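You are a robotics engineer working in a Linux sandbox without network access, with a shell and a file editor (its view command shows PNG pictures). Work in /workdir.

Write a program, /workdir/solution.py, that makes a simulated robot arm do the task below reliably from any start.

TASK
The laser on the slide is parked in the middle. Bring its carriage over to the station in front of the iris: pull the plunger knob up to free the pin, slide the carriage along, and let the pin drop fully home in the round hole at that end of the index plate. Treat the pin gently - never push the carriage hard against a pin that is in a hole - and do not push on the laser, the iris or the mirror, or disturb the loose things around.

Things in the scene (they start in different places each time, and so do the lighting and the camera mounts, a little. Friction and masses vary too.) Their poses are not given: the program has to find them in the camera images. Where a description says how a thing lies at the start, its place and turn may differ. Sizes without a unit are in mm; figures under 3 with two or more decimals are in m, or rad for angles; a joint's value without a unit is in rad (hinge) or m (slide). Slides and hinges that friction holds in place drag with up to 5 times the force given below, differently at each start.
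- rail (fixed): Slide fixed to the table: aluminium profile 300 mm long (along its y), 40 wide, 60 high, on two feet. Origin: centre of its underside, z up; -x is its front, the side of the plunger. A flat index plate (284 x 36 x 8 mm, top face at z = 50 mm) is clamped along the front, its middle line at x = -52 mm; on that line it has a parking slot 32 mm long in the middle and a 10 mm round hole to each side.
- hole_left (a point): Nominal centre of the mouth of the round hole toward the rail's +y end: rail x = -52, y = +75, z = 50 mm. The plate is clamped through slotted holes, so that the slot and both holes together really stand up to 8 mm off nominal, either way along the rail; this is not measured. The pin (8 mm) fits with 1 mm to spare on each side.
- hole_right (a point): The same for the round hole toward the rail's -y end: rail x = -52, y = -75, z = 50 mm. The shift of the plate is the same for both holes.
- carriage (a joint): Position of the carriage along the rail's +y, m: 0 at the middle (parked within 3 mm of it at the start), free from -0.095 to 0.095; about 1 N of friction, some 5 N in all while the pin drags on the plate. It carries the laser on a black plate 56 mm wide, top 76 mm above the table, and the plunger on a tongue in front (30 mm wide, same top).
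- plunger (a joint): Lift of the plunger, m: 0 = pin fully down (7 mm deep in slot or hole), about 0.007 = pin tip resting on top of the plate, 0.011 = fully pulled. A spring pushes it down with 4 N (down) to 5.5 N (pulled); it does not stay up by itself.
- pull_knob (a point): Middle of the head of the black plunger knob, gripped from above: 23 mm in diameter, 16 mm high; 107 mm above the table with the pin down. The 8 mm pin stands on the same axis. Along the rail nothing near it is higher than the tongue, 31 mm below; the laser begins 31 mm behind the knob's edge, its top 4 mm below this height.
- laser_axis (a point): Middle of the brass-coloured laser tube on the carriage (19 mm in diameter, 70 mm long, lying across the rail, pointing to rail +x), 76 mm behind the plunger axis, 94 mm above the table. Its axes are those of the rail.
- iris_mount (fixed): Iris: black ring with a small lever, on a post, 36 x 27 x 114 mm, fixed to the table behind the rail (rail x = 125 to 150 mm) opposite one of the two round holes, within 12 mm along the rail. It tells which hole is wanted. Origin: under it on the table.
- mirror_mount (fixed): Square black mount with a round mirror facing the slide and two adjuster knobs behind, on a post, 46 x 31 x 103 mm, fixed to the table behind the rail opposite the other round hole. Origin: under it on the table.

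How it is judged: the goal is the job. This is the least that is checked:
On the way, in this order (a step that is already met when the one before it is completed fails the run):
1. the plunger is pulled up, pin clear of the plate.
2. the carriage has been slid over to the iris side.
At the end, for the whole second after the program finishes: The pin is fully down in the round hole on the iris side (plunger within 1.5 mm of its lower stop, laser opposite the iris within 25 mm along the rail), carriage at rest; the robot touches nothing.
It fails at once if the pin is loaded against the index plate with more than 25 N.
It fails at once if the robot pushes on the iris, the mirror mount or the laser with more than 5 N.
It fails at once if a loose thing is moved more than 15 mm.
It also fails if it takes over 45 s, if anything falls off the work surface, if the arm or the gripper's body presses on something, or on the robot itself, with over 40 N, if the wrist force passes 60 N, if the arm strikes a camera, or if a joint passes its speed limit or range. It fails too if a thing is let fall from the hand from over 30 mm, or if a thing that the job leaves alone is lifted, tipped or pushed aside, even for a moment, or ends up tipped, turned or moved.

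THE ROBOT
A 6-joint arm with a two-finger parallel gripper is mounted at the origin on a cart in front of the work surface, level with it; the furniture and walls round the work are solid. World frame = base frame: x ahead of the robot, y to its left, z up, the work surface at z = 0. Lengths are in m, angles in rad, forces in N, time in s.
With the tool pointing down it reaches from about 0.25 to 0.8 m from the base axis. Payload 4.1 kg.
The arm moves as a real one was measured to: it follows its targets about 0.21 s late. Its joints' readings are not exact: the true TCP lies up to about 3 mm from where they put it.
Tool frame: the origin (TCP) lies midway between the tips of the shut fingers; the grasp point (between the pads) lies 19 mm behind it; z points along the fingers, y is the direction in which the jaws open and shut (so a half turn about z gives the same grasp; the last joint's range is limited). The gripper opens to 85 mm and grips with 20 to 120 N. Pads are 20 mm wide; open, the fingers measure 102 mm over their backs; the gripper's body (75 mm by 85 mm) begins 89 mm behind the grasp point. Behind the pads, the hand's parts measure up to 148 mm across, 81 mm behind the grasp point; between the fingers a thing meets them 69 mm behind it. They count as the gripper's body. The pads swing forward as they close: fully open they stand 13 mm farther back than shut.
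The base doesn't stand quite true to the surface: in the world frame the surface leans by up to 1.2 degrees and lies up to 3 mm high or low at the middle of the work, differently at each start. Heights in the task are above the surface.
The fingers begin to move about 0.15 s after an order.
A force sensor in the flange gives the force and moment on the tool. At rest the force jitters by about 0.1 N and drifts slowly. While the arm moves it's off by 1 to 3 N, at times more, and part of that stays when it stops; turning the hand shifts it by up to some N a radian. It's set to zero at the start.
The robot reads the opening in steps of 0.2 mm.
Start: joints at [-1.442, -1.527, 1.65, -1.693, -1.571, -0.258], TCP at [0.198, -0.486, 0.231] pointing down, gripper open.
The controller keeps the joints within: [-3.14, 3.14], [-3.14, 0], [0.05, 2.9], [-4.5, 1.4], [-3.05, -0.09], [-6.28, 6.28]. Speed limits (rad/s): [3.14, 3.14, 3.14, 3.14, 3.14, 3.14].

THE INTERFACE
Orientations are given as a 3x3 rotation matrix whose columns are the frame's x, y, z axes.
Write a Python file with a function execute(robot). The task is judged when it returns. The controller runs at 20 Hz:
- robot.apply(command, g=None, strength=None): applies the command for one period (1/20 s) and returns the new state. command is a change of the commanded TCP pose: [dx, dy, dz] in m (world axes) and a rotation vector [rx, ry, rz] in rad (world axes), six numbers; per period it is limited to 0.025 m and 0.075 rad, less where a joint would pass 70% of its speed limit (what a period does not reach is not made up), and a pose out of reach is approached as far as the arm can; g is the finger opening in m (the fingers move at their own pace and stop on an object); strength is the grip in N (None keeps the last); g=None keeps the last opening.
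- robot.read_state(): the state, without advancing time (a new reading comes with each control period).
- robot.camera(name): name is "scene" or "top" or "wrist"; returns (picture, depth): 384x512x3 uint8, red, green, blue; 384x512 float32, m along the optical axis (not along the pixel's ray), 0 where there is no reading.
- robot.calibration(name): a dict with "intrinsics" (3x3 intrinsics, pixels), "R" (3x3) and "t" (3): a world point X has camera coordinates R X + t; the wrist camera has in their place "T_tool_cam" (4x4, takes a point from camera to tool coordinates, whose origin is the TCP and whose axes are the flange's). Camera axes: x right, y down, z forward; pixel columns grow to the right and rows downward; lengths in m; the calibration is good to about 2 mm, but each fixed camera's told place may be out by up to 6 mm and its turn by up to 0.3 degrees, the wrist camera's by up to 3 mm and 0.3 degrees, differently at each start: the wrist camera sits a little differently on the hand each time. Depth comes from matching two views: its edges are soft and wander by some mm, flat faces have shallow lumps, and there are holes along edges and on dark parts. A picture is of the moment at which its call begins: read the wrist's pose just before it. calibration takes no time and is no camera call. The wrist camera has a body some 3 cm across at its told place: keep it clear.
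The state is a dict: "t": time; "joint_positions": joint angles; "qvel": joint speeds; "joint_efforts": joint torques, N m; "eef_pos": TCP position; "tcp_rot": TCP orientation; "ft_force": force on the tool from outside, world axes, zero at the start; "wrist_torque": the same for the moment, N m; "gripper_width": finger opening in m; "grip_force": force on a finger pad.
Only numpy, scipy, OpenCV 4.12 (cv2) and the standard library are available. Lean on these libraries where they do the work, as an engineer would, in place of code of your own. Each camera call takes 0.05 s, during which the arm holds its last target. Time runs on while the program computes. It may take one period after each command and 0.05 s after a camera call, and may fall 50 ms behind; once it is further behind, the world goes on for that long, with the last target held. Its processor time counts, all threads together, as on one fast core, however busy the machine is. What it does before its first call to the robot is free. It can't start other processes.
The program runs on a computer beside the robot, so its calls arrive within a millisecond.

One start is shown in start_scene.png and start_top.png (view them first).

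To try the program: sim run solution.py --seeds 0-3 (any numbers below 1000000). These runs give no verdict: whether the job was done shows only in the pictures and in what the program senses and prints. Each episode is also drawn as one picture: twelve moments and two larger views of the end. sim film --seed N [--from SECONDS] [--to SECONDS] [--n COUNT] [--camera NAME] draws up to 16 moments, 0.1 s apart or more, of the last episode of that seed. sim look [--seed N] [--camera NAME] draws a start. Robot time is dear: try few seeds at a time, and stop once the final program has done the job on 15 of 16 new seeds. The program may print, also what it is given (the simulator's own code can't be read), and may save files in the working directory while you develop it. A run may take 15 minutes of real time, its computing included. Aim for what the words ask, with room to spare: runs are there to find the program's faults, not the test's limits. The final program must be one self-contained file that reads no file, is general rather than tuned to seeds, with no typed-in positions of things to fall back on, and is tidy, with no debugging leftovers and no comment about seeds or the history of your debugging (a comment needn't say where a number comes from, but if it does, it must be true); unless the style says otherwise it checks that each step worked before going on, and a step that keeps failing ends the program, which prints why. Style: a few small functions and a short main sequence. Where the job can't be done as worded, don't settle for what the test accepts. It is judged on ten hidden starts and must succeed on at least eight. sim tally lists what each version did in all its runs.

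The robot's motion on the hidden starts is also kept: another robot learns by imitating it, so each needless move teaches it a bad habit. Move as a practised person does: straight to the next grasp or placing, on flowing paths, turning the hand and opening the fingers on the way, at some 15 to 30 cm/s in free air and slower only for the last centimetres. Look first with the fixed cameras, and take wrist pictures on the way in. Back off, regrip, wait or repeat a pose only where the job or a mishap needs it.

View /workdir/start_scene.png

View /workdir/start_top.png

```bash
cd /workdir; ls -la; sim --help; sim run --help; sim look --help; sim film --help; python3 -c "import matplotlib; print(matplotlib.__version__)"; nproc
```

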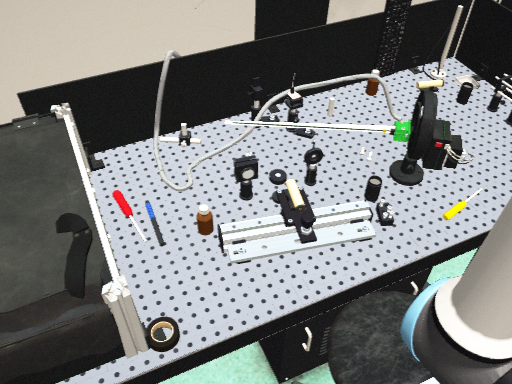

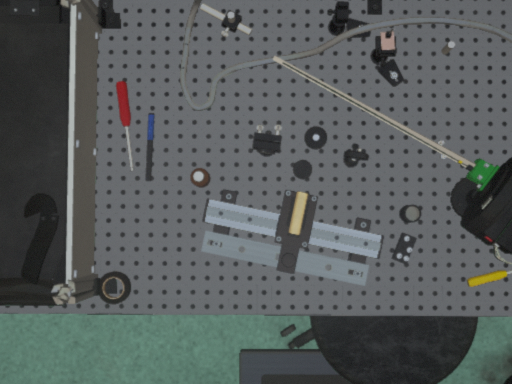

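```text
total 652
drwxr-xr-x  3 agent agent   4096 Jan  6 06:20 .
drwxr-xr-x 23 root  root    4096 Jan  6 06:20 ..
drwxr-xr-x  2 agent agent   4096 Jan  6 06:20 pics
-rw-r--r--  1 agent agent 360781 Jan  1  1970 start_scene.png
-rw-r--r--  1 agent agent 287408 Jan  1  1970 start_top.png
usage: sim [-h] {run,look,film,tally} ...

positional arguments:
  {run,look,film,tally}

options:
  -h, --help            show this help message and exit
usage: sim run [-h] [--seeds SEEDS] [--film] program

positional arguments:
  program

options:
  -h, --help     show this help message and exit
  --seeds SEEDS
  --film
usage: sim look [-h] [--seed SEED] [--camera CAMERA]

options:
  -h, --help       show this help message and exit
  --seed SEED
  --camera CAMERA
usage: sim film [-h] [--seed SEED] [--from START] [--to STOP] [--n N]
                [--camera CAMERA]

options:
  -h, --help       show this help message and exit
  --seed SEED
  --from START
  --to STOP
  --n N
  --camera CAMERA
4
Traceback (most recent call last):
  File "<string>", line 1, in <module>
    import matplotlib; print(matplotlib.__version__)
    ^^^^^^^^^^^^^^^^^
ModuleNotFoundError: No module named 'matplotlib'
```

```bash
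cd /workdir; mkdir -p data; cat > probe.py <<'E'
import numpy as np, pickle, glob
def execute(robot):
    d={'state':robot.read_state()}
    for c in ('scene','top','wrist'):
        d[c]=robot.camera(c)+(robot.calibration(c),)
    n=len(glob.glob('data/s*.pkl'))
    pickle.dump(d,open(f'data/s{n}.pkl','wb'))
    if n==0:
        np.set_printoptions(precision=4,suppress=True)
        print(d['state'])
        for c in ('scene','top','wrist'): print(c,d[c][2])
E
sim run probe.py --seeds 0-5; ls data pics
```

```text
seed 0: ran (1.78 s, 0.33 s of it while the program computed)
  peaks (forces smoothed over 0.04 s; joint_speed as a share of its limit): {'wrist_N': 0.02, 'joint_speed': 0.0}
seed 1: ran (1.45 s)
  peaks (forces smoothed over 0.04 s; joint_speed as a share of its limit): {'wrist_N': 0.03, 'joint_speed': 0.0}
seed 2: ran (1.73 s, 0.28 s of it while the program computed)
  peaks (forces smoothed over 0.04 s; joint_speed as a share of its limit): {'wrist_N': 0.02, 'joint_speed': 0.0}
  printed:
    {'t': 0.0, 'joint_positions': array([-1.4421, -1.5271,  1.6496, -1.6932, -1.5708, -0.2581]), 'qvel': array([-0.0005, -0.0008,  0.0014,  0.0008,  0.0018, -0.0018]), 'joint_efforts': array([ -0.2936, -24.4217, -23.0127,  -2.6003,  -0.0189,  -0.0382]), 'eef_pos': array([ 0.198 , -0.4862,  0.2312]), 'tcp_rot': array([[ 0.3772, -0.9261, -0.    ],
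           [-0.9261, -0.3772,  0.0001],
           [-0.0001, -0.    , -1.    ]]), 'ft_force': array([0., 0., 0.]), 'wrist_torque': array([-0.0001,  0.0007,  0.0005]), 'grip_force': 0.0, 'gripper_width': 0.085371}
    scene {'intrinsics': array([[484.0607,   0.    , 255.77  ],
           [  0.    , 484.0607, 194.5281],
           [  0.    ,   0.    ,   1.    ]]), 'R': array([[-0.4497, -0.8931, -0.0144],
           [-0.6595,  0.3429, -0.669 ],
           [ 0.6024, -0.2914, -0.7432]]), 't': array([0.3285, 0.3839, 0.6872])}
    top {'intrinsics': array([[800.6449,   0.    , 261.7344],
           [  0.    , 800.6449, 187.3022],
           [  0.    ,   0.    ,   1.    ]]), 'R': array([[-0.0294, -0.9994, -0.0182],
           [-0.9982,  0.0303, -0.0509],
           [ 0.0515,  0.0167, -0.9985]]), 't': array([0.1256, 0.5509, 1.3985])}
    wrist {'intrinsics': array([[328.7878,   0.    , 251.7123],
           [  0.    , 328.7878, 194.7732],
           [  0.    ,   0.    ,   1.    ]]), 'T_tool_cam': array([[-0.0001, -0.9667, -0.256 ,  0.0761],
           [ 1.    ,  0.0001, -0.0007,  0.018 ],
           [ 0.0007, -0.256 ,  0.9667, -0.1886],
           [ 0.    ,  0.    ,  0.    ,  1.    ]])}
seed 3: ran (1.45 s)
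  peaks (forces smoothed over 0.04 s; joint_speed as a share of its limit): {'wrist_N': 0.02, 'joint_speed': 0.0}
seed 4: ran (1.45 s)
  peaks (forces smoothed over 0.04 s; joint_speed as a share of its limit): {'wrist_N': 0.02, 'joint_speed': 0.0}
seed 5: ran (1.45 s)
  peaks (forces smoothed over 0.04 s; joint_speed as a share of its limit): {'wrist_N': 0.04, 'joint_speed': 0.0}
6 run
data:
s0.pkl
s1.pkl
s2.pkl
s3.pkl
s4.pkl
s5.pkl

pics:
```

```bash
cd /workdir; cat > viz.py <<'E'
import numpy as np, pickle, cv2
from scipy.interpolate import griddata
def cloud(img,dep,cal):
    K=cal['intrinsics']; v,u=np.mgrid[:384,:512]
    p=np.stack([(u-K[0,2])/K[0,0]*dep,(v-K[1,2])/K[1,1]*dep,dep],-1)
    return (p-cal['t'])@cal['R']
if __name__=='__main__':
  rows=[];rows2=[]
  for n in range(6):
    d=pickle.load(open(f'data/s{n}.pkl','rb'))
    o=[]
    for c in('top','scene'):
        img,dep,cal=d[c]; P=cloud(img,dep,cal)
        h=cv2.applyColorMap(np.clip((P[...,2]+.02)/.15*255,0,255).astype(np.uint8),cv2.COLORMAP_TURBO); h[dep==0]=0
        o+= [img[...,::-1],h]
        print(n,c,-cal['R'].T@cal['t'])
    rows.append(np.hstack(o))
  cv2.imwrite('a.png',np.vstack(rows[:3]));cv2.imwrite('b.png',np.vstack(rows[3:]))
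E
python3 viz.py
```

View /workdir/a.png

View /workdir/b.png

```text
0 top [0.48163082 0.08547901 1.4268506 ]
0 scene [-0.01302695  0.36194898  0.77223909]
1 top [0.50109273 0.1078472  1.40625842]
1 scene [-0.00537872  0.36441952  0.76841068]
2 top [0.47369256 0.09667791 1.41899904]
2 scene [-0.01602374  0.37990364  0.76346951]
3 top [0.52355441 0.11434306 1.39955962]
3 scene [0.02327091 0.39218292 0.77375948]
4 top [0.51867713 0.11693717 1.39898125]
4 scene [0.01451507 0.398587   0.79504277]
5 top [0.47618739 0.08705928 1.4259592 ]
5 scene [-3.51234345e-04  3.87805585e-01  7.69397716e-01]
```

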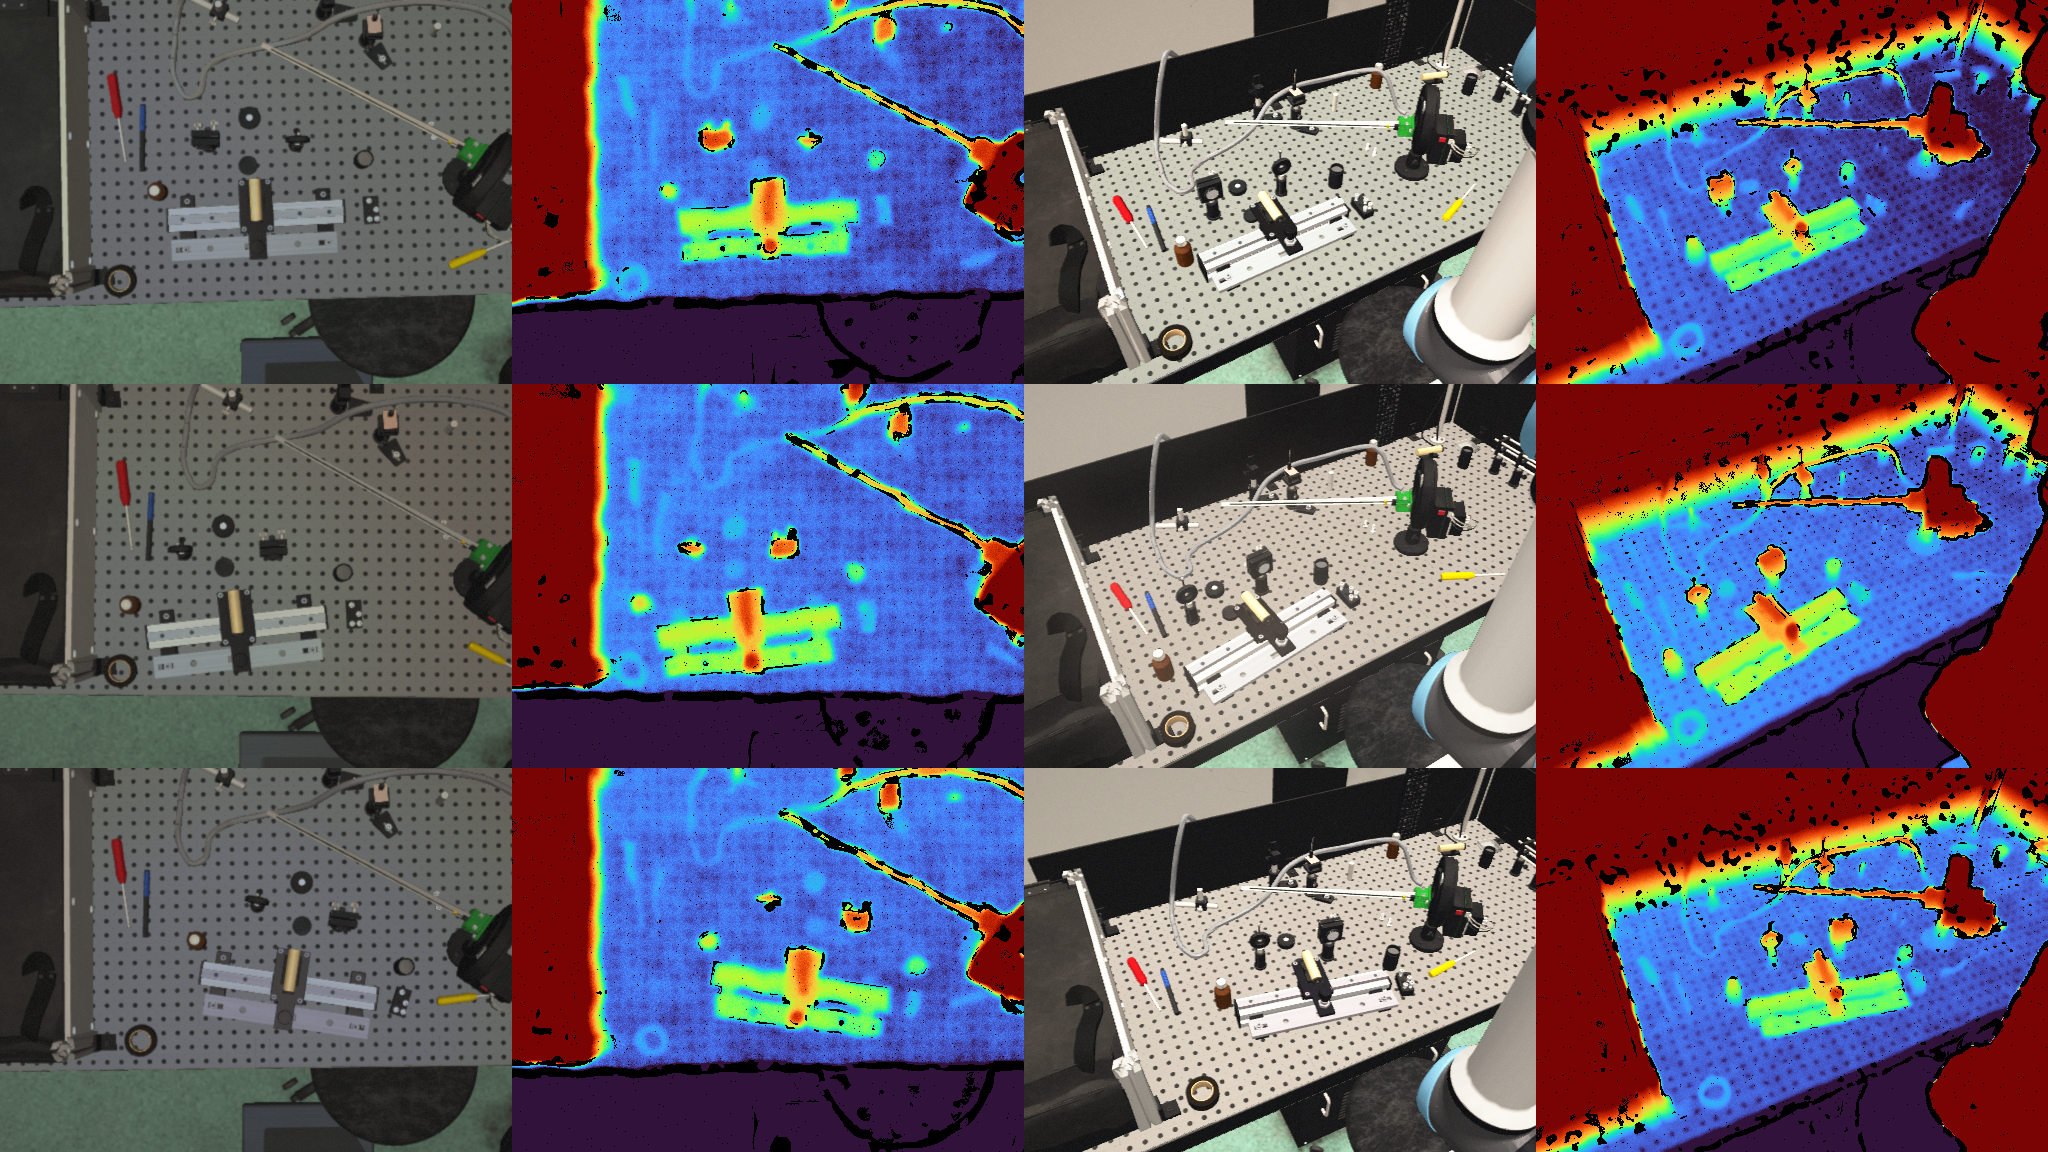

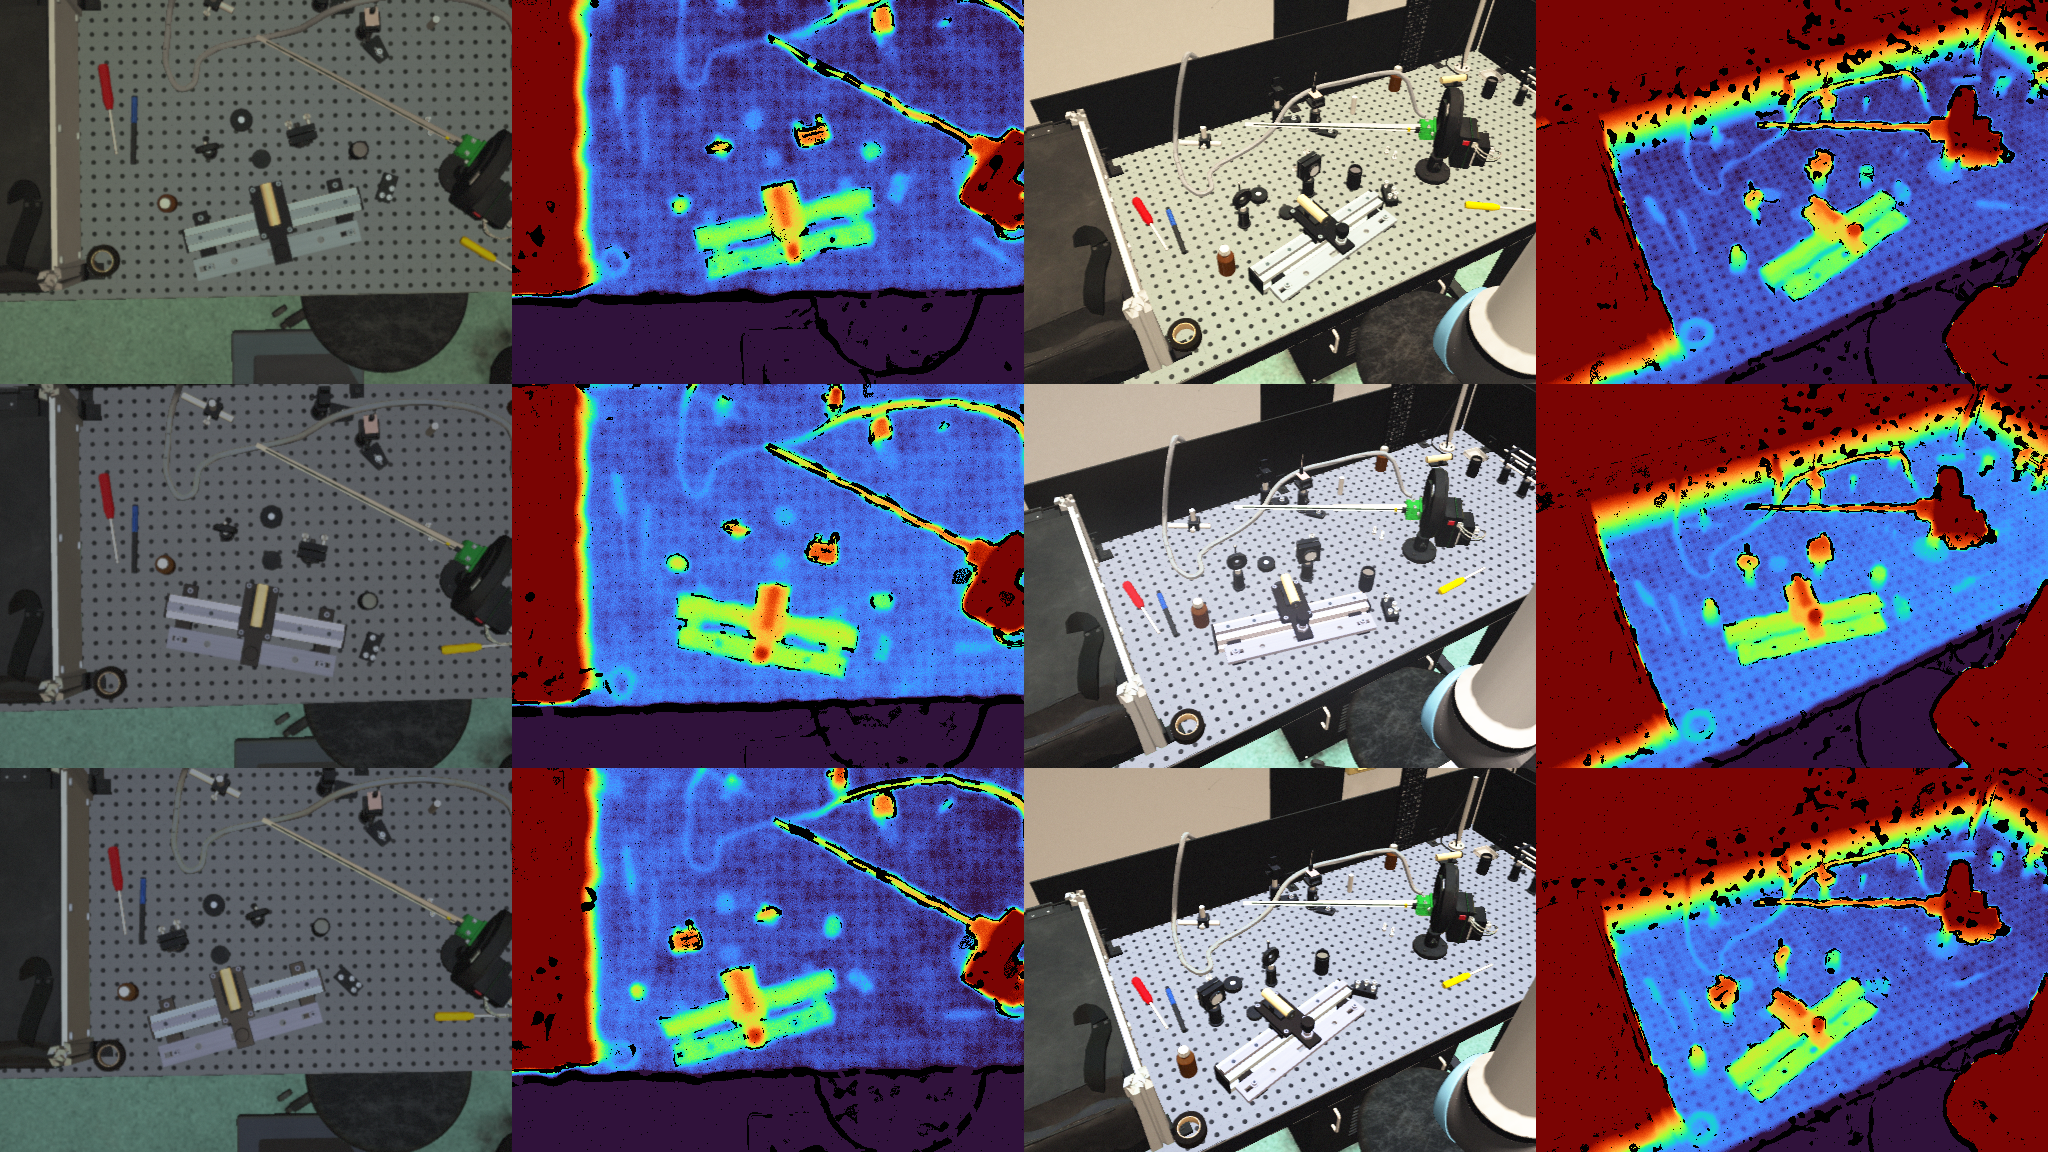

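```bash
cd /workdir; cat > coarse.py <<'E'
import numpy as np, cv2
from scipy.spatial.transform import Rotation
from scipy.optimize import least_squares
def cloud(depth,K,R,t):
    v,u=np.indices(depth.shape)
    rays=np.stack([(u-K[0,2])/K[0,0],(v-K[1,2])/K[1,1],np.ones(depth.shape)],-1)
    return (rays*depth[...,None])@R.T+t
def fixed_cloud(dep,cal):
    return cloud(dep,cal['intrinsics'],cal['R'].T,-cal['R'].T@cal['t'])[dep>0]
def table_plane(P):
    P=P[::7]; P=P[np.abs(P[:,2])<0.03]
    A=np.c_[P[:,:2],np.ones(len(P))]; keep=np.ones(len(P),bool)
    for tol in (.01,.005,.003,.003):
        c=np.linalg.lstsq(A[keep],P[keep,2],rcond=None)[0]; keep=np.abs(A@c-P[:,2])<tol
    return c
def model(x,y):
    h=np.zeros_like(x)
    for x0,x1,w,z in((-.02,.02,.15,.06),(-.07,-.034,.142,.05),(-.067,0,.015,.076),(-.028,.06,.028,.076),(-.011,.059,.0095,.1)):
        h[(x>x0)&(x<x1)&(abs(y)<w)]=z
    h[np.hypot(x+.052,y)<.0115]=.115
    return h
def find(P):
    c=table_plane(P); h=P[:,2]-P[:,:2]@c[:2]-c[2]
    cell=.004; lo=P[abs(h)<.003,:2].min(0)-.1; 
    ij=((P[:,:2]-lo)/cell).astype(int); n=ij[abs(h)<.003].max(0)+25
    ok=(ij>=0).all(1)&(ij<n).all(1)
    H=np.zeros(n,np.float32); np.maximum.at(H,tuple(ij[ok].T),np.clip(h[ok],0,.12).astype(np.float32))
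    r=42; gx,gy=np.mgrid[-r:r+1,-r:r+1]*cell; best=[]
    for a in np.radians(np.arange(-60,61,2)):
        x=np.cos(a)*gx+np.sin(a)*gy;y=-np.sin(a)*gx+np.cos(a)*gy
        T=model(x,y).astype(np.float32); T-=T.mean()
        s=cv2.matchTemplate(H,T,cv2.TM_CCOEFF_NORMED); _,m,_,loc=cv2.minMaxLoc(s); best.append((m,a,loc))
    m,a,loc=max(best)
    xy=lo+(np.array(loc[::-1])+r+.5)*cell
    z=np.array([-c[0],-c[1],1]);z/=np.linalg.norm(z); y=np.cross(z,[np.cos(a),np.sin(a),0]);y/=np.linalg.norm(y)
    return np.c_[np.cross(y,z),y,z],np.r_[xy,xy@c[:2]+c[2]],m,a
if __name__=='__main__':
  import pickle,time
  np.set_printoptions(precision=4,suppress=True)
  for n in range(6):
    d=pickle.load(open(f'data/s{n}.pkl','rb'))
    t=time.process_time();P=fixed_cloud(*d['top'][1:]);R,o,m,a=find(P);print(time.process_time()-t,o,m,np.degrees(a),R[:,2])
    for cam in('top','scene'):
      P=fixed_cloud(*d[cam][1:]); Q=(P-o)@R
      k=(np.hypot(Q[:,0]+.052,Q[:,1])<.025)&(Q[:,2]>.1); print('  ',cam,table_plane(P),'knob',Q[k].mean(0),end=' ')
      for s in(1,-1):
        k=(abs(Q[:,0]-.1375)<.04)&(abs(Q[:,1]-s*.075)<.04)&(Q[:,2]>.07)&(Q[:,2]<.125); print(k.sum(),np.percentile(Q[k,2],95).round(3),end=' | ')
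      print()
    P=np.vstack([fixed_cloud(*d[c][1:]) for c in ('top',)]); k=(P[:,2]>.12)&(P[:,1]<0)&(P[:,0]>.2)&(P[:,0]<.6); print('   tall',P[k].min(0),P[k].max(0))
E
python3 coarse.py
```

```text
0.3717719110000002 [ 0.5056  0.1178 -0.0017] 0.8065084218978882 2.0 [-0.0064 -0.0159  0.9999]
   top [ 0.0064  0.0159 -0.0068] knob [-0.0499  0.0023  0.1087] 464 0.108 | 72 0.09 | 
   scene [ 0.0065  0.0191 -0.0113] knob [-0.0561  0.009   0.1105] 427 0.1 | 88 0.088 | 
   tall [ 0.4678 -0.296   0.12  ] [ 0.6    -0.2016  0.2142]
0.3761508669999998 [0.4754 0.1645 0.0023] 0.8350403308868408 6.000000000000001 [ 0.0015 -0.0135  0.9999]
   top [-0.0015  0.0135  0.0008] knob [-0.0541 -0.001   0.1107] 97 0.091 | 347 0.101 | 
   scene [-0.0024  0.0169  0.0048] knob [-0.0628 -0.0009  0.1132] 213 0.098 | 447 0.107 | 
   tall [ 0.469  -0.2766  0.12  ] [ 0.5996 -0.2067  0.2158]
0.34366592299999965 [ 0.4945  0.0637 -0.0026] 0.8282141089439392 -8.0 [-0.0176 -0.0027  0.9998]
   top [ 0.0176  0.0027 -0.0115] knob [-0.0499  0.0016  0.1091] 57 0.089 | 379 0.105 | 
   scene [ 0.0219  0.0034 -0.014 ] knob [-0.0523  0.011   0.1098] 122 0.095 | 389 0.104 | 
   tall [ 0.4673 -0.2944  0.12  ] [ 0.5997 -0.2059  0.2217]
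0.32812531700000047 [ 0.481   0.0862 -0.0057] 0.825158953666687 12.000000000000002 [ 0.0176 -0.0028  0.9998]
   top [-0.0176  0.0028  0.0025] knob [-0.0516  0.0006  0.1088] 78 0.09 | 296 0.104 | 
   scene [-0.014   0.0024  0.0016] knob [-0.0477 -0.0069  0.1117] 151 0.094 | 332 0.105 | 
   tall [ 0.466  -0.2938  0.1201] [ 0.5998 -0.1932  0.2127]
0.4625545330000005 [0.4933 0.1155 0.0018] 0.8205437660217285 -12.000000000000002 [0.0117 0.0011 0.9999]
   top [-0.0117 -0.0011  0.0077] knob [-0.053   0.0004  0.1095] 93 0.09 | 388 0.102 | 
   scene [-0.0122 -0.0044  0.0104] knob [-0.052  -0.0056  0.1132] 141 0.091 | 431 0.107 | 
   tall [ 0.4678 -0.2916  0.12  ] [ 0.6    -0.1956  0.2233]
0.3774149549999999 [ 0.4769  0.1521 -0.0058] 0.8163551092147827 16.0 [-0.0007 -0.0182  0.9998]
   top [ 0.0007  0.0182 -0.0089] knob [-0.0531  0.0032  0.1118] 333 0.104 | 105 0.089 | 
   scene [-0.0014  0.0157 -0.0009] knob [-0.0507  0.0069  0.1154] 513 0.11 | 166 0.101 | 
   tall [ 0.4703 -0.2988  0.1201] [ 0.5997 -0.2043  0.2104]
```

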